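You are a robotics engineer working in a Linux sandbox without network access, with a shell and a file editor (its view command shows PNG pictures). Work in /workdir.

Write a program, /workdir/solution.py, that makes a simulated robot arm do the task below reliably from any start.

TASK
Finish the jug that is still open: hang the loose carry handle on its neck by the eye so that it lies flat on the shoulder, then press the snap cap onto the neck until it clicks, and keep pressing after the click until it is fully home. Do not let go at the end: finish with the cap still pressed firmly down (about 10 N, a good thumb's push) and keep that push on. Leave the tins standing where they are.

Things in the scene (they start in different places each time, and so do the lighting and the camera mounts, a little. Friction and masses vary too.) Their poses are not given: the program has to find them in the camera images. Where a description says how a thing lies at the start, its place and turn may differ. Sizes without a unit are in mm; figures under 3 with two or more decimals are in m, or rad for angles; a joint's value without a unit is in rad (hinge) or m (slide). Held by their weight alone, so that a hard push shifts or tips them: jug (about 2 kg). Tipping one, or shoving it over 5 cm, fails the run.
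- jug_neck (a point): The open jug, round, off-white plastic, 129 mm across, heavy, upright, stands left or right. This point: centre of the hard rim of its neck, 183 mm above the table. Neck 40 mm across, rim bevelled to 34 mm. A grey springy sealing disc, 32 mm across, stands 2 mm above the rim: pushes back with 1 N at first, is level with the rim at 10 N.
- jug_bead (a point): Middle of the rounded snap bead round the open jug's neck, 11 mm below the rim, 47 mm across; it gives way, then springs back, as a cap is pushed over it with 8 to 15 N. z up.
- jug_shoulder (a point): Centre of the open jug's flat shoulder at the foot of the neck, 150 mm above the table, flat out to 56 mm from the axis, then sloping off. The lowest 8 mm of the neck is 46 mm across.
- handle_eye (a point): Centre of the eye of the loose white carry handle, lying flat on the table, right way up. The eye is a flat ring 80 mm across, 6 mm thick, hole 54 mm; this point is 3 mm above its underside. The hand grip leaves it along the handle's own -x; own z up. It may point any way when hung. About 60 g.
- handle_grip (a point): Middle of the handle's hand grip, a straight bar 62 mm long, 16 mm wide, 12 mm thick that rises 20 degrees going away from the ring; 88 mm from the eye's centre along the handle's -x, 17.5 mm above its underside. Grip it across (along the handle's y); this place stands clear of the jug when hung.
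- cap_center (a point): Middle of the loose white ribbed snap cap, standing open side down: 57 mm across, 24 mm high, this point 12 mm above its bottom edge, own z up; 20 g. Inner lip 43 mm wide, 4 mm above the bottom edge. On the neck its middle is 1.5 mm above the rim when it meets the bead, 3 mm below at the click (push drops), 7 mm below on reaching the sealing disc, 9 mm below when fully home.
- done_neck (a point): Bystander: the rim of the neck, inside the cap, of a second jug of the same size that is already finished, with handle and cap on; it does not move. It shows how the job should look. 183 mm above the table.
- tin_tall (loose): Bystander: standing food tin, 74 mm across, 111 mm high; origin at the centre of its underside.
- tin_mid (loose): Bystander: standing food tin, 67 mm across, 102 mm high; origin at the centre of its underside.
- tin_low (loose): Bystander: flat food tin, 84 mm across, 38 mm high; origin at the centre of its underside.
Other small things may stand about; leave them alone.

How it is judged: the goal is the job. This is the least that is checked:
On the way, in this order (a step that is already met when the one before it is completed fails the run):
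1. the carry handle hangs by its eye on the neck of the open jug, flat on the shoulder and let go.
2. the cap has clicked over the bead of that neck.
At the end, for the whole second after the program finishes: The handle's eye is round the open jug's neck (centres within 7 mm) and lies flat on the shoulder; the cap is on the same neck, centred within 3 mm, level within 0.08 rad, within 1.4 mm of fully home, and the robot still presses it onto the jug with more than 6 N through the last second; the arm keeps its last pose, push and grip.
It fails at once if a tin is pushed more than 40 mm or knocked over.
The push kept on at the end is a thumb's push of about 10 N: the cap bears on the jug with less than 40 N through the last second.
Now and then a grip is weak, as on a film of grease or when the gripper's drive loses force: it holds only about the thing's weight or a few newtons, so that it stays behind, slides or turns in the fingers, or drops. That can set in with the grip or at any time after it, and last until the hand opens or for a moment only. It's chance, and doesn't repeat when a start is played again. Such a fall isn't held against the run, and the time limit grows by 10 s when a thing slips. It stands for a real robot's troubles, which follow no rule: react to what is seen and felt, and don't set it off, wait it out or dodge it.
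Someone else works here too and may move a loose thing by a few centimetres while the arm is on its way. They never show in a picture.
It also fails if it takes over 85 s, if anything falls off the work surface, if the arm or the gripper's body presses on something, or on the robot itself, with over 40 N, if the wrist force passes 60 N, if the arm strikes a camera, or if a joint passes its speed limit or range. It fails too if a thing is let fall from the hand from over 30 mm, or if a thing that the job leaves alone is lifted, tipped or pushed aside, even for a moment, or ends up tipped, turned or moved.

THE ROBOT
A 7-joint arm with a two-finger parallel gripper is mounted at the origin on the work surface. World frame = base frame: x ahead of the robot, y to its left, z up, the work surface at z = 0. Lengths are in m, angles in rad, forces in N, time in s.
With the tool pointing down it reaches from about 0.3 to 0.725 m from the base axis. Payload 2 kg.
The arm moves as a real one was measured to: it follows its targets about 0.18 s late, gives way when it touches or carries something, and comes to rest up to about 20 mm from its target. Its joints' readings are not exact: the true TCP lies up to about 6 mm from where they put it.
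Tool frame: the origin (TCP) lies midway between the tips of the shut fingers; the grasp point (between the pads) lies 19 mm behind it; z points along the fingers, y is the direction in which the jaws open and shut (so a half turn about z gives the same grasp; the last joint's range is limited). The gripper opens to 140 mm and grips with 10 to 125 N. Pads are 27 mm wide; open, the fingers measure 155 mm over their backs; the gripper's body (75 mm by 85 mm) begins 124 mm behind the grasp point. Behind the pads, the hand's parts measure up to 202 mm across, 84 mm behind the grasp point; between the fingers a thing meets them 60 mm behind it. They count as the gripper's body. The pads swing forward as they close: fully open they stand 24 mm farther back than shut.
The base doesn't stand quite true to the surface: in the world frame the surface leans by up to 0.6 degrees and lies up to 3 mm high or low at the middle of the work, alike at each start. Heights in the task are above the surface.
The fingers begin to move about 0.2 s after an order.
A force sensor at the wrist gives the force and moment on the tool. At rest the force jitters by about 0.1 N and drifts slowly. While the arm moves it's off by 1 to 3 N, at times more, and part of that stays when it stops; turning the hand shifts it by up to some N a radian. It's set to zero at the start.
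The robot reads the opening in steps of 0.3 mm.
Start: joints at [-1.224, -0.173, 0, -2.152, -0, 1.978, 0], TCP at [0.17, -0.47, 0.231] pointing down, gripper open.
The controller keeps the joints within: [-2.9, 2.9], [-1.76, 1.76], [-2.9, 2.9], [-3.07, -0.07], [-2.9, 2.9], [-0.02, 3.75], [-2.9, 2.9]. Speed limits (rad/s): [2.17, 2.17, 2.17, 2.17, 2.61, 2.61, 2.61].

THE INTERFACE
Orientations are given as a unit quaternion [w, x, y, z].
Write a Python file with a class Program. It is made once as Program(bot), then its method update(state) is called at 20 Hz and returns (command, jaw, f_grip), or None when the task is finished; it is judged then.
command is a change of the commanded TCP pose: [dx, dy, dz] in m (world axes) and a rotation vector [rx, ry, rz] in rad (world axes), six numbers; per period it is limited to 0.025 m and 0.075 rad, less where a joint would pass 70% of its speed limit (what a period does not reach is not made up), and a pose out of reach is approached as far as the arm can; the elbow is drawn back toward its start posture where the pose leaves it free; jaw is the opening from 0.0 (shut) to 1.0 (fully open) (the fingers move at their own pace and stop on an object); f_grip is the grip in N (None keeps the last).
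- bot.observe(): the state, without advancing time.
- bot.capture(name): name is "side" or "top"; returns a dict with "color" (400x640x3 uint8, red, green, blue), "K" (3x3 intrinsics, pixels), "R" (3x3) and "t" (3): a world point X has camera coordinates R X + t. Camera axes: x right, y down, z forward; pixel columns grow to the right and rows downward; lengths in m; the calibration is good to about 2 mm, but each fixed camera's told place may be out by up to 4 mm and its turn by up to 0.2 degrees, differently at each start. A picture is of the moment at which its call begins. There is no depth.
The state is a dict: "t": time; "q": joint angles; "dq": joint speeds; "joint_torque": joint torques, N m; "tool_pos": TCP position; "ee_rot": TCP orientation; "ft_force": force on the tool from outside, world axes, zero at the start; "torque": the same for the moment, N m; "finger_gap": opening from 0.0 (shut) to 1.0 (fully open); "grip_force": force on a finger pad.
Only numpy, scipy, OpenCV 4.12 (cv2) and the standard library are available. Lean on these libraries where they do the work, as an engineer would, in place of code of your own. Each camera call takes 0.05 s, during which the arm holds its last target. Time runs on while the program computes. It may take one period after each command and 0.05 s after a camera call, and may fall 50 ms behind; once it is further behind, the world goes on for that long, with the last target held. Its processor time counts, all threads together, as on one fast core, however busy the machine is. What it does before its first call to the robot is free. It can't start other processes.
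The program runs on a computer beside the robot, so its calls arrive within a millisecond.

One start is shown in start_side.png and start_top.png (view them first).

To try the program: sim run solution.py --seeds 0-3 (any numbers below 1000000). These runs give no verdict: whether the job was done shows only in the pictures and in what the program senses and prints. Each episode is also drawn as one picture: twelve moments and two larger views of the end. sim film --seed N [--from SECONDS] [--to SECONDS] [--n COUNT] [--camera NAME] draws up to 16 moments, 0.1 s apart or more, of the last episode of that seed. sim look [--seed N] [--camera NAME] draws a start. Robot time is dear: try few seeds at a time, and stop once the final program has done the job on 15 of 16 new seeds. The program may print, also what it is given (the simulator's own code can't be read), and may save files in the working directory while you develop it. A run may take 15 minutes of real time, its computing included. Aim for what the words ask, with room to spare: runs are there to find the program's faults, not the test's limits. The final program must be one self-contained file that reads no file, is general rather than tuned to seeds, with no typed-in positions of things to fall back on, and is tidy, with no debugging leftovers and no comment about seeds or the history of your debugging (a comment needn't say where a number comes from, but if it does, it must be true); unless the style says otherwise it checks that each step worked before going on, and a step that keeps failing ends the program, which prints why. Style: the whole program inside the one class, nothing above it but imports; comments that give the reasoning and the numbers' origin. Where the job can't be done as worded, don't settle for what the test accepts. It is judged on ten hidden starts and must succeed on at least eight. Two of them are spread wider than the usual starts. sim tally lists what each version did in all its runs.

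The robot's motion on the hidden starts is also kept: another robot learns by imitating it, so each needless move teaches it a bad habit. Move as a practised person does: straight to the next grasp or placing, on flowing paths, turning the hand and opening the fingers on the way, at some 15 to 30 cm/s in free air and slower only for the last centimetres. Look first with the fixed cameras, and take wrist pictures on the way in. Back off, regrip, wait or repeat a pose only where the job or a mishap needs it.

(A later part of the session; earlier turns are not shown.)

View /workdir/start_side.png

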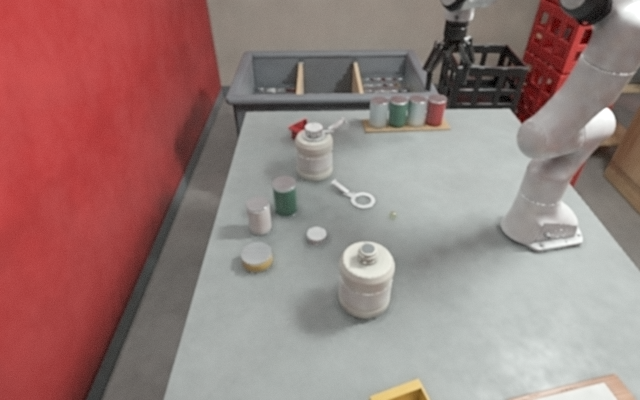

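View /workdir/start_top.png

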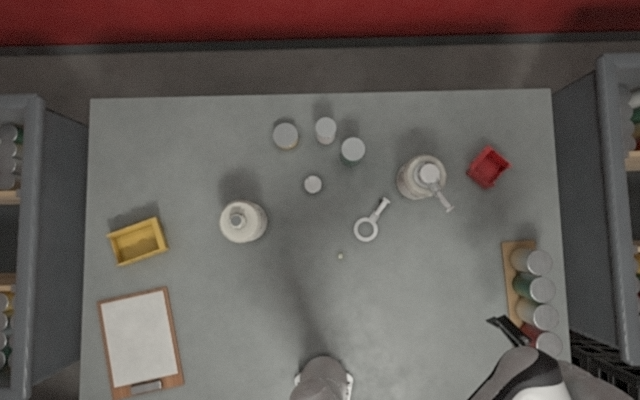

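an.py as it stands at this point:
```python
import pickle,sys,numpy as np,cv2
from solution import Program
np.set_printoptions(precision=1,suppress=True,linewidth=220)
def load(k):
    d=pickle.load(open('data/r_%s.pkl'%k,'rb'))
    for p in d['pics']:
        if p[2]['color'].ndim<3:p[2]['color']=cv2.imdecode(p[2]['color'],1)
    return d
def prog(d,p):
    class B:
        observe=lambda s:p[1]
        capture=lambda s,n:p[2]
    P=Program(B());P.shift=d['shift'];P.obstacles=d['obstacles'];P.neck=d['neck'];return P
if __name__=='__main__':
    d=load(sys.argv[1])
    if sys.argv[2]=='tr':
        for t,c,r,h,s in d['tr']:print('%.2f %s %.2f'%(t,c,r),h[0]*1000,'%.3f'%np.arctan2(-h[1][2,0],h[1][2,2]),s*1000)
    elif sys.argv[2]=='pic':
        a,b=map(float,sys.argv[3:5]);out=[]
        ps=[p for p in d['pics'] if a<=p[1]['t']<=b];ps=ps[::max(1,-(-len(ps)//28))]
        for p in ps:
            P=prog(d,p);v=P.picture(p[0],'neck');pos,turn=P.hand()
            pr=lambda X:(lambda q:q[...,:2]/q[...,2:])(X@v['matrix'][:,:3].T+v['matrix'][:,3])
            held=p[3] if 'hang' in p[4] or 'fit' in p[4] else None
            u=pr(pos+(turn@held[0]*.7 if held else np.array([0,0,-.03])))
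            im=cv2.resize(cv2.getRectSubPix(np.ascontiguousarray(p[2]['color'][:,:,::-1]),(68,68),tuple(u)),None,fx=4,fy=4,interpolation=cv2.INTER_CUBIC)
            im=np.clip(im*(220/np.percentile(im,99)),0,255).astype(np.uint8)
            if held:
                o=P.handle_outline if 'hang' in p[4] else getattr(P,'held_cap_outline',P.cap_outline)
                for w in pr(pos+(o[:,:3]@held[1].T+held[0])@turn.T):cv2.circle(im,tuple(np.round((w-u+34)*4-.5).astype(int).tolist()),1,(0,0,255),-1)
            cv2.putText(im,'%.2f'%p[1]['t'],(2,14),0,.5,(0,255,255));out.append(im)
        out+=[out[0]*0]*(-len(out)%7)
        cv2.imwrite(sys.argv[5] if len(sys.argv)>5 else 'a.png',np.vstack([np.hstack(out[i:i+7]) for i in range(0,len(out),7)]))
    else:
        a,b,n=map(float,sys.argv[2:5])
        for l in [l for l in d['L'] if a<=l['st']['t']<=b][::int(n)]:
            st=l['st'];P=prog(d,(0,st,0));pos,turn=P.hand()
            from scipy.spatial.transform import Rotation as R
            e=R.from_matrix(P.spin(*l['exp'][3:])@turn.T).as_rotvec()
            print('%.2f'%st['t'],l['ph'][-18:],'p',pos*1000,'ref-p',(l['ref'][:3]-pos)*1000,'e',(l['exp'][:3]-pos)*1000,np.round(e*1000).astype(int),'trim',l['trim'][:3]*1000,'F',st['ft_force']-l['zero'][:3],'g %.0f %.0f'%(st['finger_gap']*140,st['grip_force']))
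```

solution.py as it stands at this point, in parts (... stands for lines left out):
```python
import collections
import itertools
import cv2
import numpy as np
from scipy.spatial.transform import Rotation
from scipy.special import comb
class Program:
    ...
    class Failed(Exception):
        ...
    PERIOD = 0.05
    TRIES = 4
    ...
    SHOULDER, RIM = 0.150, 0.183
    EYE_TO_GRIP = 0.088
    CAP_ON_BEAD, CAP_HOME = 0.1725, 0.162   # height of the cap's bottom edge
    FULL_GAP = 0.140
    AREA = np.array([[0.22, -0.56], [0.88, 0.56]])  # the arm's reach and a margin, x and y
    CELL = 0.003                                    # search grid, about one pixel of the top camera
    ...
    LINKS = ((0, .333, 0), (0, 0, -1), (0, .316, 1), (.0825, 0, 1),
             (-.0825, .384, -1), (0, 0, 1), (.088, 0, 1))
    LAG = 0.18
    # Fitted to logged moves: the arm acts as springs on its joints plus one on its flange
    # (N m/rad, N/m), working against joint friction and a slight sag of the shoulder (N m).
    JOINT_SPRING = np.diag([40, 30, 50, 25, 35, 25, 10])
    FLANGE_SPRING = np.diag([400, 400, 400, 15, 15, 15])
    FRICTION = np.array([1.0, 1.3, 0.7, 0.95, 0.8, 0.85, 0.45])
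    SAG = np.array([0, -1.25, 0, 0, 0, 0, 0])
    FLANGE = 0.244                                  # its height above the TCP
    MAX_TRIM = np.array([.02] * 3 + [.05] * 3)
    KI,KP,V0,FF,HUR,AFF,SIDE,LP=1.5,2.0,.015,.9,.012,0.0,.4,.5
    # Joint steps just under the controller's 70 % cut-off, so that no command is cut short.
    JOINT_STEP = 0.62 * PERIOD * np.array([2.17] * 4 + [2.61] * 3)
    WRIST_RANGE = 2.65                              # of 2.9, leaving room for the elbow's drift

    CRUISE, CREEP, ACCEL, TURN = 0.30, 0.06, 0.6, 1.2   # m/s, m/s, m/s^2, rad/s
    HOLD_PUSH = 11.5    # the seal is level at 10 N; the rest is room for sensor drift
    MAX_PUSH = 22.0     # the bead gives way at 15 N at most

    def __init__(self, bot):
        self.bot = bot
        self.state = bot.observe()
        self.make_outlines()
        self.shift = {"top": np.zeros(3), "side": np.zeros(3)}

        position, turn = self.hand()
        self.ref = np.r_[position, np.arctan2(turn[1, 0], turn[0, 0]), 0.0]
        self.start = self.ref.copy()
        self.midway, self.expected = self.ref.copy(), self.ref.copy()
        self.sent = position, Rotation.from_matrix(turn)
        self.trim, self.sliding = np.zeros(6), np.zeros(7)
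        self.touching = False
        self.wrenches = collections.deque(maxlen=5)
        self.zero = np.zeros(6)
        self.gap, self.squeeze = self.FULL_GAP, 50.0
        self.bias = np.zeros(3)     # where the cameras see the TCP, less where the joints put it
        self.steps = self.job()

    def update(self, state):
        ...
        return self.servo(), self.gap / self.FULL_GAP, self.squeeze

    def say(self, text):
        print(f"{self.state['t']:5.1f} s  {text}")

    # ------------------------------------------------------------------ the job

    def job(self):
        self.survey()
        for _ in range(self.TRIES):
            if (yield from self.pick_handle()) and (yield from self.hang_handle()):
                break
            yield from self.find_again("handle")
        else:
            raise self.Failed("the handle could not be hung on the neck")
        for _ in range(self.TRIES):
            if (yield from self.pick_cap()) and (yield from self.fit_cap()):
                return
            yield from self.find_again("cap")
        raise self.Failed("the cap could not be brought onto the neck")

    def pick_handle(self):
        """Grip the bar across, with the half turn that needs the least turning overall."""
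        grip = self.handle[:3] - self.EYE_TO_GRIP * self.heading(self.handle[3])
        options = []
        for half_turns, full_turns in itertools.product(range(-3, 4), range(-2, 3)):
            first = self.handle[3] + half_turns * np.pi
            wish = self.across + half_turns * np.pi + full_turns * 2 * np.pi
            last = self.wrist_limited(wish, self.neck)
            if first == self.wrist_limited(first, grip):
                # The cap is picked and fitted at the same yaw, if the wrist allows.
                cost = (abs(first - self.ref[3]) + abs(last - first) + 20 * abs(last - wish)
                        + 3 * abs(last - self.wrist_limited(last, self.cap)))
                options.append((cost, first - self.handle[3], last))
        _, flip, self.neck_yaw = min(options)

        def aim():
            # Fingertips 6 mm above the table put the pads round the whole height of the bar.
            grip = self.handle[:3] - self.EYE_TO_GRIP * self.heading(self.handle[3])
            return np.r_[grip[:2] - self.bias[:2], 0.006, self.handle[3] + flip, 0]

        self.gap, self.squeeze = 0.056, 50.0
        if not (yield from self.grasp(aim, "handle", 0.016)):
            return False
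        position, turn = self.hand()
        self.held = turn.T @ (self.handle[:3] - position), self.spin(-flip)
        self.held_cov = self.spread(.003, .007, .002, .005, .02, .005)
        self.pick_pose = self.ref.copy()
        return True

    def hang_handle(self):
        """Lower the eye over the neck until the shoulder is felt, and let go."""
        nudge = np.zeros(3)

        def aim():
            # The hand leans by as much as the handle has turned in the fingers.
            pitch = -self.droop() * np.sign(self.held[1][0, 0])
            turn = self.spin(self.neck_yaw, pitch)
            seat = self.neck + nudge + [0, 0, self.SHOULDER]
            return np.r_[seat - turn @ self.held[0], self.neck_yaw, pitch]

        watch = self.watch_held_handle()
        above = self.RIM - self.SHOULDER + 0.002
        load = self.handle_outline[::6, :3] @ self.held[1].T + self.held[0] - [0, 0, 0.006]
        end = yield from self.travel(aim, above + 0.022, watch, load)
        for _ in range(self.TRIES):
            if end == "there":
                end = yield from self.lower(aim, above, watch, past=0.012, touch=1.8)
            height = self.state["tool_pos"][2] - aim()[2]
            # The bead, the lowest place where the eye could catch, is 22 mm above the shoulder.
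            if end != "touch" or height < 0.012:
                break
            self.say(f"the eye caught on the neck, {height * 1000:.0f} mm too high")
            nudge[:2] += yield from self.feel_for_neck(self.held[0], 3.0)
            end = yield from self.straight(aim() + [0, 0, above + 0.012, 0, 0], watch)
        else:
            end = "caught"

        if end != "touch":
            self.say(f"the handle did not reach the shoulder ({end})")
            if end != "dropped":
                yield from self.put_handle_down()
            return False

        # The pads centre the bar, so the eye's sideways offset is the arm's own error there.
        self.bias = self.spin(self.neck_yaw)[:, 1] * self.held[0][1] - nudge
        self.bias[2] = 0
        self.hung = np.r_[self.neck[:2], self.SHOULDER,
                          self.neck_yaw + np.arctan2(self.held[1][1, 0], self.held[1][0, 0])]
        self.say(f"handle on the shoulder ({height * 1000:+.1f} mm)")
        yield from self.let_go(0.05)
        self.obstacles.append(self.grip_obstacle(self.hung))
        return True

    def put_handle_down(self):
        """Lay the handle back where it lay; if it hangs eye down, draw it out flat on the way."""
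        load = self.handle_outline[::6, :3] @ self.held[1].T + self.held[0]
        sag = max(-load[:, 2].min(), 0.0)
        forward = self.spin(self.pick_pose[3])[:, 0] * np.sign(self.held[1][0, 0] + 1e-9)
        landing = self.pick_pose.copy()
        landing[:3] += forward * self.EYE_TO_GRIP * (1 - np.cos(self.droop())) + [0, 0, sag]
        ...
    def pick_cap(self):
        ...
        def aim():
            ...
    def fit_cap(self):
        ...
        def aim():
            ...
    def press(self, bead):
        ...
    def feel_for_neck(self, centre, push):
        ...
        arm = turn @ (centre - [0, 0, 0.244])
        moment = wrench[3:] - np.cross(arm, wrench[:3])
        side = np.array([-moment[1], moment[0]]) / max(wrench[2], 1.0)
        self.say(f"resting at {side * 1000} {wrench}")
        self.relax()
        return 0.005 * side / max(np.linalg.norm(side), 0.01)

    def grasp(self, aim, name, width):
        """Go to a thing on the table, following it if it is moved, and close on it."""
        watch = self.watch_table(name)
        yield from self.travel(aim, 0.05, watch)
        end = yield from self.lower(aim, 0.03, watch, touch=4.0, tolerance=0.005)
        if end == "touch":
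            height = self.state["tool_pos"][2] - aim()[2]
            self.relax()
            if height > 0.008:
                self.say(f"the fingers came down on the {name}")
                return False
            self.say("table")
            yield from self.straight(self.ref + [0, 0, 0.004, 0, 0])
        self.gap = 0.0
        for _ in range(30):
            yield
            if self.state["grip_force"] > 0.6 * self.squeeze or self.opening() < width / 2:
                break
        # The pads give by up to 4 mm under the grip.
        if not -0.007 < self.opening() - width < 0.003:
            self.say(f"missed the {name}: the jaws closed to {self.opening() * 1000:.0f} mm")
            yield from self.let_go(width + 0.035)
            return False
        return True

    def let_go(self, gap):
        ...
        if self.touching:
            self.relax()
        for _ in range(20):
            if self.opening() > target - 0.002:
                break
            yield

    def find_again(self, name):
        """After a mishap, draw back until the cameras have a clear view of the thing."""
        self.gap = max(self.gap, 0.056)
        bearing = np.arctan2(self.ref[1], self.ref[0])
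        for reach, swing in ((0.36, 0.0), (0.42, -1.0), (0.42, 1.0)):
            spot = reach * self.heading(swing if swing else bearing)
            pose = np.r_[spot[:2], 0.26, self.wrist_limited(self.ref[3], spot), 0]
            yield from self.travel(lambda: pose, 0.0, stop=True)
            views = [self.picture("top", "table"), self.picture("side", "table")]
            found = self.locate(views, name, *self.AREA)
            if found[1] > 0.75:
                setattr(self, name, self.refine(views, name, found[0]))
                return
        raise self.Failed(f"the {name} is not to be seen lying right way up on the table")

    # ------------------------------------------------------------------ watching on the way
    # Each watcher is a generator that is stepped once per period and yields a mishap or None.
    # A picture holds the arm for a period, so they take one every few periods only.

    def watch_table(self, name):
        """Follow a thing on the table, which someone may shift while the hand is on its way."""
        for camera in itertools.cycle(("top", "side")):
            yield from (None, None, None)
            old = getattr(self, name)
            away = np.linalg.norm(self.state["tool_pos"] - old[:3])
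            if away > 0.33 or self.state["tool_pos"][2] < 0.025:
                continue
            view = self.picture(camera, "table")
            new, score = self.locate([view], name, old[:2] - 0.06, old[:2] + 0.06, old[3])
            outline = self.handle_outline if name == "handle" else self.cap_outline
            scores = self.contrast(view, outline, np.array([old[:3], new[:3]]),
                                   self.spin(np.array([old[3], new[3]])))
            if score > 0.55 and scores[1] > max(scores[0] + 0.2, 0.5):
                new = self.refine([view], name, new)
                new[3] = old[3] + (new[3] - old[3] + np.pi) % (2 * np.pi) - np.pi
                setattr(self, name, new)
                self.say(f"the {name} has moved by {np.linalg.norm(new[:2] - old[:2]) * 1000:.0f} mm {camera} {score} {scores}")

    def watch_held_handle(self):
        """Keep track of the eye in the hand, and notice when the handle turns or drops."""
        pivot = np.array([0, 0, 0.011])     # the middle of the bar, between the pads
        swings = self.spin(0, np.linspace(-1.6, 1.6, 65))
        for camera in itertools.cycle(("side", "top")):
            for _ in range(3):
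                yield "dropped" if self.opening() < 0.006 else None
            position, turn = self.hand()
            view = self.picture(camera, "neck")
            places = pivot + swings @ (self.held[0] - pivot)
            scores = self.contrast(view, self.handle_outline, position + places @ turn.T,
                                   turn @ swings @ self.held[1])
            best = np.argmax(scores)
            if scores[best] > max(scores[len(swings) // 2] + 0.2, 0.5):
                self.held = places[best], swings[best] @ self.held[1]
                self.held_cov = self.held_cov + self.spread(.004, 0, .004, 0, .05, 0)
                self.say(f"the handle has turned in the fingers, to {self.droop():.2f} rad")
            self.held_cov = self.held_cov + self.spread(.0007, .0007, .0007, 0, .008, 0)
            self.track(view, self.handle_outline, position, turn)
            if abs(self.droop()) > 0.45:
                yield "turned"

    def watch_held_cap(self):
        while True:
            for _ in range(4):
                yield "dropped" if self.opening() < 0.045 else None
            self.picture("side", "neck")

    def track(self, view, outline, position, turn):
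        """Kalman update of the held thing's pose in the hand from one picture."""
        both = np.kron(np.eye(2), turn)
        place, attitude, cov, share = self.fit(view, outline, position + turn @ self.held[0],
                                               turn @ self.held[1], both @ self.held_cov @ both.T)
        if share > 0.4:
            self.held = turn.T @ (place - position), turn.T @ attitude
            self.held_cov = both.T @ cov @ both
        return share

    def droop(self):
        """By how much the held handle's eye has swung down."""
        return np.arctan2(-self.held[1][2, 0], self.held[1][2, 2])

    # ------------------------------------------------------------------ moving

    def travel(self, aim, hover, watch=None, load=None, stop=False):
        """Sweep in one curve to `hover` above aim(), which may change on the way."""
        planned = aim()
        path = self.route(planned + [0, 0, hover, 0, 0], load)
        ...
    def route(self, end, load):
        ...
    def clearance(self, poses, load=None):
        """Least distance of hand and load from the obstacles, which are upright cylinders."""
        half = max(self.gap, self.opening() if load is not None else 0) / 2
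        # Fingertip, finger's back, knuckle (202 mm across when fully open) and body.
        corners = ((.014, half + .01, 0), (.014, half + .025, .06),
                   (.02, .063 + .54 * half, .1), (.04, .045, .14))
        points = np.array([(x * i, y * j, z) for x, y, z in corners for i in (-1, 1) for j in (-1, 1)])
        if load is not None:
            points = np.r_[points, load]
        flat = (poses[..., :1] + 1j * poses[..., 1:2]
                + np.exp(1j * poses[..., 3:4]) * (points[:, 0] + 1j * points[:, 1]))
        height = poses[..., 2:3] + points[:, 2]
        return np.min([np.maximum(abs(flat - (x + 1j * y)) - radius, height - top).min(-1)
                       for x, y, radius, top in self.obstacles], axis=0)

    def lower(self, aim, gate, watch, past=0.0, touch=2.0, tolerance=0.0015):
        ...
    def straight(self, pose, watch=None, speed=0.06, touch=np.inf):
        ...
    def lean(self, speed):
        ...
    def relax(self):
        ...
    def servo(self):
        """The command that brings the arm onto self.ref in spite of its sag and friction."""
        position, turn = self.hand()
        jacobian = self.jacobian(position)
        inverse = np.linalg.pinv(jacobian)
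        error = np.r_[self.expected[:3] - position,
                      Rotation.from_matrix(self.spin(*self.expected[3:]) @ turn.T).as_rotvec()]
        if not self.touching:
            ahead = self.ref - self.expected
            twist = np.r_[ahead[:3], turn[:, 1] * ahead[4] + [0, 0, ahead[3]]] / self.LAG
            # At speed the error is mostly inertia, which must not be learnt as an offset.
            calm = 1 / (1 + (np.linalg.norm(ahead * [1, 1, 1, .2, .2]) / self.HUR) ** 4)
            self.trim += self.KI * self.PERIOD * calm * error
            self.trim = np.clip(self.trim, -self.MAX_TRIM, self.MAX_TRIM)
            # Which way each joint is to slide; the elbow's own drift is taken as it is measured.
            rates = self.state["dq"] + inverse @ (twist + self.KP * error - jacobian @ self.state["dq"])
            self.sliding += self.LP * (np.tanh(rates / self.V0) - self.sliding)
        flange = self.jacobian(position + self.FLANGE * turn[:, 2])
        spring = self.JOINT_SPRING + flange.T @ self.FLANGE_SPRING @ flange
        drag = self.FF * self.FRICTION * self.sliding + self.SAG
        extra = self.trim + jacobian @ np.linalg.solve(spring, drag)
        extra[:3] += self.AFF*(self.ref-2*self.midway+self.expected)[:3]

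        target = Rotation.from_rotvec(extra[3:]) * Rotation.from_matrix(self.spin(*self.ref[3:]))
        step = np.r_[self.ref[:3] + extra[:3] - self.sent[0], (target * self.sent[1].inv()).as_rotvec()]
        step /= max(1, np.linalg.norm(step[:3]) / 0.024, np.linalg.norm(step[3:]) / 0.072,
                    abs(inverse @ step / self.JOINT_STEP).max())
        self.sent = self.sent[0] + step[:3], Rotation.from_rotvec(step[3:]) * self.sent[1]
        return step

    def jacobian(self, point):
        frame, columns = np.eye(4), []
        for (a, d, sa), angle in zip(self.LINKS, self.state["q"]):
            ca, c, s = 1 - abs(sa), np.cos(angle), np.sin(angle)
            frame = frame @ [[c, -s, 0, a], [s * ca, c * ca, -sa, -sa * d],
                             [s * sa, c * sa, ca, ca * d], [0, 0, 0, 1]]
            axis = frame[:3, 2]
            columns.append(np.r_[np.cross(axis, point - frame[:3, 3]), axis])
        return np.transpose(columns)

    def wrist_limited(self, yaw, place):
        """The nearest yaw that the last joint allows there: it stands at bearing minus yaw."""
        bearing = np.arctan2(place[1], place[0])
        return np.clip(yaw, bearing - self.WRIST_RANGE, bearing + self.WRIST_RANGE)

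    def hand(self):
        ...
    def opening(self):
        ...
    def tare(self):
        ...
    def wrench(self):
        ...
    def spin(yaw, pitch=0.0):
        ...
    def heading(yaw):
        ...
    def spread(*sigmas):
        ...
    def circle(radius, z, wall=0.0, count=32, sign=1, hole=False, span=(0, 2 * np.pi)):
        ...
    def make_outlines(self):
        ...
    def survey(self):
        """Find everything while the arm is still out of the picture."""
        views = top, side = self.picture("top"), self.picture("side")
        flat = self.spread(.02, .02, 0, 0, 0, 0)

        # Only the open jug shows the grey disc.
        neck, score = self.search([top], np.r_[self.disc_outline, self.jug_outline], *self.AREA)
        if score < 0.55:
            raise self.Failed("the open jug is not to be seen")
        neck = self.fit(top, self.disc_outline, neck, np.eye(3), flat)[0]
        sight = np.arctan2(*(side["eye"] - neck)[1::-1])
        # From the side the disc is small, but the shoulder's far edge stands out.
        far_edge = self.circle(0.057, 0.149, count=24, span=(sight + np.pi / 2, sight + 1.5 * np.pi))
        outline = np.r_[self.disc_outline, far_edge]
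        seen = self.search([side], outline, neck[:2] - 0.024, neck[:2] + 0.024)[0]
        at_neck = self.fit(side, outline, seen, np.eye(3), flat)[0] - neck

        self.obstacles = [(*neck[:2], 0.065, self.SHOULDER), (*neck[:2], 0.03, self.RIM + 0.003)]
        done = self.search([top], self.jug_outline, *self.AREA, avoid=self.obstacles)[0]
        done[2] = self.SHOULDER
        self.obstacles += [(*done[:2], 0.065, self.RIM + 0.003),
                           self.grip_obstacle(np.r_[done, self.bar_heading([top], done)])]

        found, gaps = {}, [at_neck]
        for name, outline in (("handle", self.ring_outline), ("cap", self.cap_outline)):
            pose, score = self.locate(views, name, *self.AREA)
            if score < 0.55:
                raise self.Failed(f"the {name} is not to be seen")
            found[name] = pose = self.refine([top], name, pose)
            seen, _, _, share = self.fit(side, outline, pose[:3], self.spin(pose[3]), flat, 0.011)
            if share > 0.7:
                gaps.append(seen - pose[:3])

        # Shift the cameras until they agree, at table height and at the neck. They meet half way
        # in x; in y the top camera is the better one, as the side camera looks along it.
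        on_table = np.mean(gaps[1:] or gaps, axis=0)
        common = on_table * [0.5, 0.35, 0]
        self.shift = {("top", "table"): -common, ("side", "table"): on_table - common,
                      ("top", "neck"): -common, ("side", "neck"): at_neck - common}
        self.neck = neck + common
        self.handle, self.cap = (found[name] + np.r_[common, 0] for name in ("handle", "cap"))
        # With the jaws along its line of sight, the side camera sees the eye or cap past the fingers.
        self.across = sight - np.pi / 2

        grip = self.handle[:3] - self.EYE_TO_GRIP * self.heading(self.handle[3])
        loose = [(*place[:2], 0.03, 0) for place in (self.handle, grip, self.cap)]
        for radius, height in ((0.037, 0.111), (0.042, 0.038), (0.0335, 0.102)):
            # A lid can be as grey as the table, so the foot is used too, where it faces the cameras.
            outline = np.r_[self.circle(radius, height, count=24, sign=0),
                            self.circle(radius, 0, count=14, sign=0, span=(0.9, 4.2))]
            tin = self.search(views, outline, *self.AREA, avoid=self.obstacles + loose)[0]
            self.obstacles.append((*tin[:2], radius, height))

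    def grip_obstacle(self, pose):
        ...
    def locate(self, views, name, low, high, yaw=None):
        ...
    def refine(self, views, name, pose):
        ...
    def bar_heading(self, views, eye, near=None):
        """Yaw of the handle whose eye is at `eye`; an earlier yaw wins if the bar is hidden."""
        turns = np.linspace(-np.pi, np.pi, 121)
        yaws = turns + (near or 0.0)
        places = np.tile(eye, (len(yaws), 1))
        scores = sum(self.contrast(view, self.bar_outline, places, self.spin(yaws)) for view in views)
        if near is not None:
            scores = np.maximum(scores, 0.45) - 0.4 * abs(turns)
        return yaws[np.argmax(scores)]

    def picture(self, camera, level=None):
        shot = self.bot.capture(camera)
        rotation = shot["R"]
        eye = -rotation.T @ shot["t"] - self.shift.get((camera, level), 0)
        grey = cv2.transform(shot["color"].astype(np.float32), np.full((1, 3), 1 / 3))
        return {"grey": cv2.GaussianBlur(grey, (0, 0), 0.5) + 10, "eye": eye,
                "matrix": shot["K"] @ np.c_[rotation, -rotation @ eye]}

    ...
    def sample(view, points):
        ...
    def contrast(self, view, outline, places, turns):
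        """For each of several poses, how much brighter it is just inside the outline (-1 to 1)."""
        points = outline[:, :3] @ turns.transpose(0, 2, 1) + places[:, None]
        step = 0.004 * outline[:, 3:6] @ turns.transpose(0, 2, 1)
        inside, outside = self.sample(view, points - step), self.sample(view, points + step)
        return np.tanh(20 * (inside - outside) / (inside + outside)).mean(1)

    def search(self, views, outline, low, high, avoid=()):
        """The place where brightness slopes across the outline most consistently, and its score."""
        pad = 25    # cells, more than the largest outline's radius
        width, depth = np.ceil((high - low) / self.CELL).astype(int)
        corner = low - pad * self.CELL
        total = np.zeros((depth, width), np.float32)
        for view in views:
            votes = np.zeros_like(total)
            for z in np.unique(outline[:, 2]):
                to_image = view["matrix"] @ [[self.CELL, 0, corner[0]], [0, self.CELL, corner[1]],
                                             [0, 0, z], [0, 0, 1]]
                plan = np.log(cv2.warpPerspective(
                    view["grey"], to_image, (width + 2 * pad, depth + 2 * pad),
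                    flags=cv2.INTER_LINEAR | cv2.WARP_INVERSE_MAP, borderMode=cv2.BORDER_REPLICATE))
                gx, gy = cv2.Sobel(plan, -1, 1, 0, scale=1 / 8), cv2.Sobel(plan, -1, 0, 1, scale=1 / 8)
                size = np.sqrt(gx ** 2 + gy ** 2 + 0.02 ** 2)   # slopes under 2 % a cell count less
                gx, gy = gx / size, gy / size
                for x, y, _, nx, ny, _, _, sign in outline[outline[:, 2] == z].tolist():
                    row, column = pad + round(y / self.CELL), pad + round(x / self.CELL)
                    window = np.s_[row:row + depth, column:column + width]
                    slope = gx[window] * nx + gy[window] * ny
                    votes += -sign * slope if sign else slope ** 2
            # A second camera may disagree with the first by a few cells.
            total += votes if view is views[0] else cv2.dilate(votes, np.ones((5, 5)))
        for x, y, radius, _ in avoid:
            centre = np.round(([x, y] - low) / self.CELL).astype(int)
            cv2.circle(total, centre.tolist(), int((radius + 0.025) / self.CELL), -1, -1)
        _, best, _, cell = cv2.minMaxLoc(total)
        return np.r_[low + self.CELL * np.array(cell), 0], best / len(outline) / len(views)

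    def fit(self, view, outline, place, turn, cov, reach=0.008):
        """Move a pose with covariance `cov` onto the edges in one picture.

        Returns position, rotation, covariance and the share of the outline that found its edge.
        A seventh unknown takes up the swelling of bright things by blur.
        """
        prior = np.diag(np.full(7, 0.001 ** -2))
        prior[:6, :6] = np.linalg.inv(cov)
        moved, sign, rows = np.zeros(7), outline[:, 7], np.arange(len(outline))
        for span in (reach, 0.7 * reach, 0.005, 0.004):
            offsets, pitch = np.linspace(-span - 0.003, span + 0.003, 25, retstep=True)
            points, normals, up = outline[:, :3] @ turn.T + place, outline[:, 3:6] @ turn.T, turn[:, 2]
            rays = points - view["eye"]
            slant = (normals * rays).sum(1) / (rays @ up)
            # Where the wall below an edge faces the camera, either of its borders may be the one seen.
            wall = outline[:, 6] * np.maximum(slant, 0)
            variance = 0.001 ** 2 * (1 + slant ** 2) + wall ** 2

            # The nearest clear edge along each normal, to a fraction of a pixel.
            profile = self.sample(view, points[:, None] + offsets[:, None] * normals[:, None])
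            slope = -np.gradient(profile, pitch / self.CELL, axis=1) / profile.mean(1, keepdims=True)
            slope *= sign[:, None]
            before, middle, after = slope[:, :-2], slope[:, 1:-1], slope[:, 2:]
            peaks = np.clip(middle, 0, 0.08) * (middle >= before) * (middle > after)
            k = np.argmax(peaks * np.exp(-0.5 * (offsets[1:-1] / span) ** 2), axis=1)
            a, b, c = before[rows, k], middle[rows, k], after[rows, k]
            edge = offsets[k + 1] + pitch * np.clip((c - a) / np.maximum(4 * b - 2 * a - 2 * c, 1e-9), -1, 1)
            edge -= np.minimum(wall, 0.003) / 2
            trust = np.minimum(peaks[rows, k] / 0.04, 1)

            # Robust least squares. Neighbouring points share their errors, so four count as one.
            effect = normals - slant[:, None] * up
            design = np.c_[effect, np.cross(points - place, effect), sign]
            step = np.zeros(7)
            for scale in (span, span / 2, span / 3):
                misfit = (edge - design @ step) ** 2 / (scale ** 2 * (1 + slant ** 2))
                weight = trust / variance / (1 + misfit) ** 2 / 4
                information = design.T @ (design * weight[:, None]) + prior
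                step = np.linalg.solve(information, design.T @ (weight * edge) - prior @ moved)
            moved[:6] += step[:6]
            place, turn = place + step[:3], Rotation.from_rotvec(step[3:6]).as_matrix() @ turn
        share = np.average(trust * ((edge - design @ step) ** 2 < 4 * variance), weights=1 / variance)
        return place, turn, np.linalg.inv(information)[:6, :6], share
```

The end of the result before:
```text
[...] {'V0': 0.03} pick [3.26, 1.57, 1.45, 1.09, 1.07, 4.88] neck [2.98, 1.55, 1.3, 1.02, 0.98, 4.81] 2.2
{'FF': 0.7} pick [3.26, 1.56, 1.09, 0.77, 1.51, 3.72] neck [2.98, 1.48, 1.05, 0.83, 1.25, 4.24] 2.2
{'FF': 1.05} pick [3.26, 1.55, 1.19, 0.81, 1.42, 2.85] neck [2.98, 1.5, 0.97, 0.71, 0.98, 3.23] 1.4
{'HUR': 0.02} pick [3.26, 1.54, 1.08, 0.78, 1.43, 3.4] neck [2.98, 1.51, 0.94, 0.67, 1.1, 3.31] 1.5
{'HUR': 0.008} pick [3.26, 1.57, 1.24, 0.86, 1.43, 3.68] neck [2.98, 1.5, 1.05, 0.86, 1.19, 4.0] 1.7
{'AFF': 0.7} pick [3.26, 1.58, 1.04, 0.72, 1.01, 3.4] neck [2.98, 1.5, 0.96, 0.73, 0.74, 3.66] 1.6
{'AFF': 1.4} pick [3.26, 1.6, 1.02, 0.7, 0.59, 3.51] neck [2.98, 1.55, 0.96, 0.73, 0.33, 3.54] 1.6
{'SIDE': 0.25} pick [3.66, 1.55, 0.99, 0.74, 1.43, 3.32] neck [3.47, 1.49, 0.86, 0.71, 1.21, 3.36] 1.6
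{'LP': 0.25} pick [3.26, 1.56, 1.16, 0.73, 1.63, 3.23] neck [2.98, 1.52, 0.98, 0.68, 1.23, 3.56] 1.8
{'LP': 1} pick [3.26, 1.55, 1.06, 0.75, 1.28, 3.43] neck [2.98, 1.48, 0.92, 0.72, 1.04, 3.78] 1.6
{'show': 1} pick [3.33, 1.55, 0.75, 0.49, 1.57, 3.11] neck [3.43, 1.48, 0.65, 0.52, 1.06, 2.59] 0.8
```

```bash
cd /workdir; python3 - <<'E'
s=open('solution.py').read()
def rep(a,b,new):
    global s
    i=s.index(a);j=s.index(b,i);s=s[:i]+new+s[j:]
def sub(a,b):
    global s
    assert a in s,a
    s=s.replace(a,b)
sub("    KI,KP,V0,FF,HUR,AFF,SIDE,LP=1.5,2.0,.015,.9,.012,0.0,.4,.5\n","")
sub("self.KI","1.8");sub("self.KP","3");sub("self.V0","0.012");sub("self.FF","0.95");sub("self.HUR","0.015");sub("self.SIDE","self.BRAKE");sub("self.LP","0.6")
sub("        extra[:3] += self.AFF*(self.ref-2*self.midway+self.expected)[:3]\n","        extra[:3] += (self.ref - 2 * self.midway + self.expected)[:3]   # acceleration, for the inertia\n")
rep("    CRUISE, CREEP","    def __init__",'''    # Speeds hold between pictures; with a picture every fourth period the arm makes 3/4 of them.
    CRUISE, CREEP, TURN = 0.33, 0.06, 1.3           # m/s, m/s, rad/s
    ACCEL, BRAKE = 0.7, 0.45                        # m/s^2
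    SEAT_PUSH = 17.0    # more than the 15 N at which the stiffest bead gives way
    HOLD_PUSH = 11.5    # the seal is level at 10 N; the rest is room for sensor drift

    # What of the arm can hide things: link number, the two ends of a rod in its frame, radius.
    RODS = ((3, (0, 0, -.3), (0, 0, 0), .075), (4, (0, 0, -.05), (0, 0, .05), .075),
            (5, (0, 0, -.33), (0, .01, -.2), .068), (5, (0, .05, -.2), (0, .085, 0), .048),
            (5, (0, -.01, 0), (0, .075, 0), .06), (6, (0, 0, 0), (.088, 0, 0), .052),
            (7, (0, 0, -.045), (0, 0, .19), .05), (7, (.03, .05, .08), (.05, .03, .08), .036))

''')
sub("        self.steps = self.job()\n","        self.hung, self.hung_seen = None, False\n        self.steps = self.job()\n")
rep("    def job(self):","    def pick_handle",'''    def job(self):
        self.survey()
        mishaps = 0
        while True:
            if self.hung is None:
                if (yield from self.pick_handle()) and (yield from self.hang_handle()):
                    continue
            elif (yield from self.pick_cap()) and (yield from self.fit_cap()):
                return
            mishaps += 1
            if mishaps > self.TRIES:
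                raise self.Failed(f"the {'handle' if self.hung is None else 'cap'} will not go on")
            yield from self.look_again()

''')
rep("        for _ in range(self.TRIES):\n            if end == \"there\":\n                end = yield from self.lower(aim, above, watch, past=0.012, touch=1.8)","        if end != \"touch\":\n            self.say(f\"the handle did",'''        for attempt in range(self.TRIES):
            if end == "there":
                end = yield from self.lower(aim, above, watch, past=0.012, touch=1.5)
            if end != "touch":
                break
            yield from self.push_until(3.0)
            height = self.state["tool_pos"][2] - aim()[2]
            # The eye can catch on the rim, the bead or, 8 mm up, the neck's foot. So low a stop
            # that is still there after a correction is the shoulder, misjudged by the cameras.
            if height < (0.010 if attempt else 0.005):
                break
            self.say(f"the eye has caught on the neck, {height * 1000:.0f} mm too high")
            nudge[:2] += (0.004 if height > 0.015 else 0.002) * (yield from self.feel_for_neck(self.held[0]))
            end = yield from self.straight(aim() + [0, 0, height + 0.008, 0, 0], watch)
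        else:
            end = "caught"

''')
sub("        self.obstacles.append(self.grip_obstacle(self.hung))\n","        self.hung_seen = False\n")
sub("for x, y, radius, top in self.obstacles], axis=0)","for x, y, radius, top in self.obstacles + hung], axis=0)")
sub("        height = poses[..., 2:3] + points[:, 2]\n","        height = poses[..., 2:3] + points[:, 2]\n        hung = [] if self.hung is None else [self.grip_obstacle(self.hung)]\n")
rep("        for _ in range(self.TRIES):\n            if end == \"there\":\n                end = yield from self.lower(aim, above, watch, past=0.012, touch=1.5)\n            if end == \"dropped\"","    def grasp(",'''        for _ in range(self.TRIES):
            if end == "there":
                end = yield from self.lower(aim, above, watch, past=0.012, touch=1.5)
            if end == "dropped":
                self.say("the cap has slipped out of the fingers")
                return False
            if end == "touch":
                bead = aim()[2]
                # Well below the home height it is the fingers that have slid down the cap.
                firm, click = yield from self.push_until(self.SEAT_PUSH, floor=bead - 0.017)
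                self.say(f"firm {firm} click {click} {(self.state['tool_pos'][2] - bead) * 1000:.1f}")
                if firm and click and (yield from self.hold()):
                    return True
                if firm and not click and self.state["tool_pos"][2] > bead + 0.002:
                    self.say("the cap has caught on the rim")
                    nudge[:2] += 0.005 * (yield from self.feel_for_neck(self.held[0]))
                    end = yield from self.straight(aim() + [0, 0, above + 0.008, 0, 0], watch)
                    continue
            self.say("the fingers slide on the cap; pressing it from above instead")
            return (yield from self.press_from_above())
        raise self.Failed("the cap keeps catching on the rim")

    def press_from_above(self):
        """Leave the cap on the neck and push it home with the shut fingertips."""
        top = np.r_[self.neck[:2] - self.bias[:2], self.CAP_HOME + 0.024, self.neck_yaw, 0]
        yield from self.let_go(0.072)
        yield from self.straight(top + [0, 0, 0.036, 0, 0], speed=0.08)
        self.gap = 0.0
        for _ in range(20):
            if self.opening() > 0.004:
                yield
        yield from self.lower(lambda: top, 0.024, itertools.repeat(None), past=0.012, touch=1.5)
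        if not self.touching:
            self.say("the cap is not on the neck")
            return False
        firm, _ = yield from self.push_until(self.SEAT_PUSH, floor=top[2] - 0.012)
        # On the rim it would stand 17 mm higher or more.
        if not (firm and self.state["tool_pos"][2] < top[2] + 0.010 and (yield from self.hold())):
            raise self.Failed("the cap does not go home")
        return True

    def push_until(self, force, floor=0.0):
        """Lean on until `force` is borne without giving way. Tells whether it is, and any click."""
        pushes, heights, click = [], [], False
        for _ in range(160):
            pushes.append(self.wrench()[2])
            heights.append(self.state["tool_pos"][2])
            if heights[-1] < floor:
                break
            # At the click the loaded arm jumps ahead faster than it is being driven.
            if len(heights) > 4 and heights[-4] - heights[-1] > 0.0045 and max(pushes[-8:-2]) > 6:
                click = True
            if len(heights) > 2 and min(pushes[-3:]) > force and np.ptp(heights[-3:]) < 0.001:
                return True, click
            # The arm is a spring of about 0.6 N/mm: 25 mm/s raises the push by 15 N/s.
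            self.lean(np.clip(0.004 * (force + 1.5 - pushes[-1]), 0, 0.025))
            yield
        return False, click

    def hold(self):
        """Ease off to the push that is to stay on. False if the hand sinks meanwhile."""
        seated, steady = self.state["tool_pos"][2], 0
        for _ in range(100):
            lack = self.HOLD_PUSH - self.wrench()[2]
            steady = steady + 1 if abs(lack) < 1.0 else 0
            if self.state["tool_pos"][2] < seated - 0.0015:
                break
            if steady > 4:
                self.say(f"cap home and held with {self.wrench()[2]:.1f} N")
                return True
            self.lean(np.clip(0.005 * lack, -0.025, 0.025))
            yield
        return False

    def feel_for_neck(self, centre):
        """The direction of the neck from the held thing: the side on which that rests on it."""
        for _ in range(self.wrenches.maxlen):
            yield
        wrench = np.mean(self.wrenches, axis=0) - self.zero
        arm = self.hand()[1] @ (centre - [0, 0, self.SENSOR])
        moment = wrench[3:] - np.cross(arm, wrench[:3])
        side = np.array([-moment[1], moment[0]]) / max(wrench[2], 1.0)
        self.say(f"resting at {side * 1000} {wrench}")
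        self.relax()
        return side / max(np.linalg.norm(side), 0.01)

''')
sub("    FLANGE = 0.244                                  # its height above the TCP\n","    FLANGE, SENSOR = 0.244, 0.33                    # heights above the TCP\n")
sub("        yield from self.travel(aim, 0.05, watch)\n",'''        yield from self.travel(aim, 0.05, watch)
        if name == "cap" and not self.hung_seen:
            self.say("the handle has not been seen on the jug")
            return False
''')
rep("    def find_again","    # ------------------------------------------------------------------ watching",'''    def look_again(self):
        """After a mishap find the handle and the cap, drawing back only as far as that needs."""
        self.gap = max(self.gap, 0.056)
        for bearing in (None, np.arctan2(self.ref[1], self.ref[0]), -1.0, 1.0):
            if bearing is None:
                # Clear of the table; meanwhile a fallen thing comes to rest.
                pose = self.ref.copy()
                pose[2] = max(pose[2] + 0.03, 0.10)
                yield from self.straight(pose, speed=0.1)
            else:
                spot = 0.38 * self.heading(bearing)
                pose = np.r_[spot[:2], 0.26, self.wrist_limited(self.ref[3], spot), 0]
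                yield from self.travel(lambda: pose, 0.0, stop=True)
            self.hung_seen = False
            for camera in ("top", "side"):
                self.check_hung(self.picture(camera, "neck", self.neck + [0, 0, self.SHOULDER]))
            name = "cap" if self.hung_seen else "handle"
            views = [self.picture(camera, "table", np.zeros(3)) for camera in ("top", "side")]
            for view in views:
                pose, score = self.locate([view], name, *self.AREA)
                self.say(f"{name} {pose} {score}")
                if score > 0.8:
                    setattr(self, name, self.refine([view], name, pose))
                    self.hung = self.hung if self.hung_seen else None
                    return
        raise self.Failed(f"the {name} is not to be seen lying flat on the table")

    def check_hung(self, view):
        """Note the handle if its grip sticks out from the neck as it does when it lies flat."""
        yaws = np.linspace(-np.pi, np.pi, 180, endpoint=False)
        places = np.tile(self.neck + [0, 0, self.SHOULDER], (len(yaws), 1))
        scores, _ = self.contrast(view, self.bar_outline, places, self.spin(yaws))
        self.dbg = scores.max()
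        if scores.max() > 0.6:
            self.hung, self.hung_seen = np.r_[places[0], yaws[np.argmax(scores)]], True

''')
rep("    def watch_table","    def watch_held_handle",'''    def watch_table(self, name):
        """Follow a thing on the table, which someone may shift while the hand is on its way."""
        outline = self.handle_outline if name == "handle" else self.cap_outline
        for camera in itertools.cycle(("top", "side")):
            yield from (None, None, None)
            old, position = getattr(self, name), self.state["tool_pos"]
            if name == "cap" and not self.hung_seen and np.linalg.norm(position - self.release) > 0.08:
                self.check_hung(self.picture(camera, "neck", self.hung[:3]))
                self.say(f"hung {camera} {self.dbg:.2f}")
                continue
            if position[2] < 0.025:
                continue
            view = self.picture(camera, "table", old[:3])
            new, _ = self.locate([view], name, old[:2] - 0.06, old[:2] + 0.06, old[3])
            (was, now), (was_open, now_open) = self.contrast(
                view, outline, np.array([old[:3], new[:3]]), self.spin(np.array([old[3], new[3]])))
            # A partly hidden match counts only if the old place is seen to be empty.
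            vacated = was_open > 0.35 and was < 0.45 * was_open
            if now > was + 0.2 and (now > 0.8 or vacated and now > max(0.75 * now_open, 0.35)):
                new = self.refine([view], name, new)
                new[3] = old[3] + (new[3] - old[3] + np.pi) % (2 * np.pi) - np.pi
                setattr(self, name, new)
                self.say(f"the {name} has moved by {np.linalg.norm(new[:2] - old[:2]) * 1000:.0f} mm {camera} {new[3]-old[3]:.2f} {was:.2f} {was_open:.2f} {now:.2f} {now_open:.2f}")

''')
sub("        yield from self.let_go(0.05)\n","        self.release = self.state[\"tool_pos\"]\n        yield from self.let_go(0.05)\n")
sub("self.hung, self.hung_seen = None, False","self.hung, self.hung_seen, self.release = None, False, position")
sub('''            view = self.picture(camera, "neck")
            places''','''            view = self.picture(camera, "neck", position + turn @ self.held[0])
            places''')
sub('''            scores = self.contrast(view, self.handle_outline, position + places @ turn.T,
                                   turn @ swings @ self.held[1])''','''            scores, _ = self.contrast(view, self.handle_outline, position + places @ turn.T,
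                                      turn @ swings @ self.held[1])''')
rep("    def watch_held_cap","    def track(",'''    def watch_held_cap(self):
        """Measure where the cap sits along the pads; the arm hides it from the top camera."""
        while True:
            for _ in range(3):
                yield "dropped" if self.opening() < 0.045 else None
            position, turn = self.hand()
            toward = turn.T @ (self.side_eye - position)
            if abs(toward[0]) < 0.4 * abs(toward[1]):
                view = self.picture("side", "neck", position)
                self.held_cov = self.held_cov + self.spread(.0005, 0, .0005, 0, .005, 0)
                self.track(view, self.held_cap_outline(toward), position, turn)

    def held_cap_outline(self, toward):
        """The cap's silhouette from the direction `toward`: far top edge, flanks, near bottom edge."""
        near = np.arctan2(toward[1], toward[0])
        flanks = [self.circle(0.0285, z, count=2, span=(near, near + 2 * np.pi))
                  for z in np.linspace(0.002, 0.022, 6)]
        return np.vstack([self.circle(0.0285, 0.024, count=16, span=(near + np.pi / 2, near + 1.5 * np.pi)),
                          self.circle(0.0285, 0, count=16, span=(near - np.pi / 2, near + np.pi / 2)), *flanks])

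''')
sub("        if share > 0.4:","        if share > 0.3:")
sub("        self.across = sight - np.pi / 2\n","        self.across, self.side_eye = sight - np.pi / 2, side[\"eye\"]\n")
sub("sum(self.contrast(view, self.bar_outline, places, self.spin(yaws)) for","sum(self.contrast(view, self.bar_outline, places, self.spin(yaws))[0] for")
rep("    def jacobian","    def wrist_limited",'''    def frames(self):
        """The seven link frames in the world."""
        frames = [np.eye(4)]
        for (a, d, sa), angle in zip(self.LINKS, self.state["q"]):
            ca, c, s = 1 - abs(sa), np.cos(angle), np.sin(angle)
            frames.append(frames[-1] @ [[c, -s, 0, a], [s * ca, c * ca, -sa, -sa * d],
                                        [s * sa, c * sa, ca, ca * d], [0, 0, 0, 1]])
        return np.array(frames[1:])

    def jacobian(self, point):
        frames = self.frames()
        axes = frames[:, :3, 2]
        return np.c_[np.cross(axes, point - frames[:, :3, 3]), axes].T

''')
rep("    def picture","    def search",'''    def picture(self, camera, level=None, subject=None):
        """A grey picture, with a mask of what is open to view at the place `subject`, if given."""
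        shot = self.bot.capture(camera)
        rotation = shot["R"]
        eye = -rotation.T @ shot["t"] - self.shift.get((camera, level), 0)
        grey = cv2.transform(shot["color"].astype(np.float32), np.full((1, 3), 1 / 3))
        view = {"grey": cv2.GaussianBlur(grey, (0, 0), 0.5) + 10, "open": np.ones_like(grey),
                "eye": eye, "matrix": shot["K"] @ np.c_[rotation, -rotation @ eye]}
        if subject is None:
            return view

        frames, (position, turn), half = self.frames(), self.hand(), self.opening() / 2
        rods = [(np.array([a, b]) @ frames[link - 1, :3, :3].T + frames[link - 1, :3, 3], radius)
                for link, a, b, radius in self.RODS]
        for side in (-1, 1):
            finger = np.array([[0, half + .004, .012], [0, half + .01, .07], [0, .045 + half / 2, .11], [0, .02, .15]])
            finger = position + finger * [1, side, 1] @ turn.T
            rods += [(finger[:2], 0.0135), (finger[1:3], 0.02), (finger[2:], 0.02)]
        for ends, radius in rods:
            balls = np.linspace(*ends, 8)
            ranges = np.linalg.norm(balls - eye, axis=1)
            for pixel, distance in zip(self.project(view, balls), ranges):
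                if distance < np.linalg.norm(subject - eye):
                    cv2.circle(view["open"], np.round(pixel).astype(int).tolist(),
                               round(1.05 * shot["K"][0, 0] * radius / distance), 0, -1)
        for x, y, radius, top in self.obstacles[:3] + self.obstacles[4:]:
            if subject[2] < top - 0.04 and np.hypot(x - eye[0], y - eye[1]) < np.hypot(*(subject - eye)[:2]) + 0.06:
                rims = np.r_[self.circle(radius, 0), self.circle(radius, min(top, self.SHOULDER))]
                pixels = self.project(view, rims[:, :3] + [x, y, 0])
                cv2.fillConvexPoly(view["open"], cv2.convexHull(np.round(pixels).astype(np.int32)), 0)
        return view

    @staticmethod
    def project(view, points):
        pixels = points @ view["matrix"][:, :3].T + view["matrix"][:, 3]
        return (pixels[..., :2] / pixels[..., 2:]).astype(np.float32)

    def sample(self, view, points, layer="grey"):
        """A layer of the view at a two-dimensional array of world points."""
        method = cv2.INTER_CUBIC if layer == "grey" else cv2.INTER_NEAREST
        return cv2.remap(view[layer], self.project(view, points), None, method, borderMode=cv2.BORDER_REPLICATE)

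    def contrast(self, view, outline, places, turns):
        """For each of several poses: the share of the outline that is brighter inside than
        outside, and the share that is open to view."""
        points = outline[:, :3] @ turns.transpose(0, 2, 1) + places[:, None]
        step = 0.004 * outline[:, 3:6] @ turns.transpose(0, 2, 1)
        inside, outside = self.sample(view, points - step), self.sample(view, points + step)
        visible = self.sample(view, points, "open")
        return (visible * np.tanh(20 * (inside - outside) / (inside + outside))).mean(1), visible.mean(1)

''')
rep("                plan = np.log(cv2.warp","                gx, gy = cv2.Sobel",'''                plan, visible = (cv2.warpPerspective(
                    view[layer], to_image, (width + 2 * pad, depth + 2 * pad), borderMode=cv2.BORDER_REPLICATE,
                    flags=cv2.INTER_LINEAR | cv2.WARP_INVERSE_MAP) for layer in ("grey", "open"))
                plan = np.log(plan)
''')
sub("gx, gy = gx / size, gy / size","gx, gy = gx * visible / size, gy * visible / size")
sub("            trust = np.minimum(peaks[rows, k] / 0.04, 1)\n","            trust = np.minimum(peaks[rows, k] / 0.04, 1) * self.sample(view, points[None], \"open\")[0]\n")
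sub("            total += votes if view is views[0] else cv2.dilate(votes, np.ones((5, 5)))\n","            total += votes if view is views[0] else cv2.dilate(votes, np.ones((5, 5)))\n")
open('solution.py','w').write(s)
a=open('an.py').read()
a=a.replace("P.picture(p[0],'neck');pos,turn=P.hand()","P.picture(p[0],'neck',P.hand()[0]*([1,1,0] if 'grasp' in p[4] else 1));pos,turn=P.hand();p[2]['color'][cv2.morphologyEx(v['open'],cv2.MORPH_GRADIENT,np.ones((2,2)))>0,2]=200 if 'M' in sys.argv else p[2]['color'][cv2.morphologyEx(v['open'],cv2.MORPH_GRADIENT,np.ones((2,2)))>0,2]")
a=a.replace("getattr(P,'held_cap_outline',P.cap_outline)","P.held_cap_outline(turn.T@(v['eye']-pos))").replace("sys.argv[5] if len(sys.argv)>5","sys.argv[5] if len(sys.argv)>5")
open('an.py','w').write(a)
E
python3 mkdev.py; sim run dev.py --seeds 0-2
```

```text
seed 0: ran (26.45 s, 0.1 s of it while the program computed)
  peaks (forces smoothed over 0.04 s; joint_speed as a share of its limit): {'wrist_N': 19.43, 'joint_speed': 0.39}
  printed:
      9.9 s  the handle has turned in the fingers, to 0.04 rad
     12.8 s  handle on the shoulder (+1.0 mm)
     13.8 s  hung side 0.95
     24.2 s  firm True click True -10.1
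     25.1 s  cap home and held with 11.9 N
    log 461_361
seed 1: ran (23.63 s, 0.08 s of it while the program computed)
  peaks (forces smoothed over 0.04 s; joint_speed as a share of its limit): {'wrist_N': 18.44, 'joint_speed': 0.28}
  printed:
      9.4 s  handle on the shoulder (+2.2 mm)
     10.7 s  hung top 0.36
     10.9 s  hung side 0.81
     21.4 s  firm True click True -9.4
     22.2 s  cap home and held with 12.1 N
    log 575_-372
seed 2: ran (23.73 s, 0.13 s of it while the program computed)
  peaks (forces smoothed over 0.04 s; joint_speed as a share of its limit): {'wrist_N': 19.5, 'joint_speed': 0.36}; upsets: ['handle was moved 19 mm at 2.3 s']
  printed:
      2.4 s  the handle has moved by 19 mm top 0.00 -0.37 1.00 1.00 1.00
      4.9 s  the handle has turned in the fingers, to 0.10 rad
      9.9 s  handle on the shoulder (+3.0 mm)
     11.0 s  hung side 0.93
     21.4 s  firm True click True -14.1
     22.3 s  cap home and held with 11.9 N
    log 544_362
seed 0 drawn, picture: /workdir/pics/film_21_0.png
seed 1 drawn, picture: /workdir/pics/film_21_1.png
seed 2 drawn, picture: /workdir/pics/film_21_2.png
3 run
```

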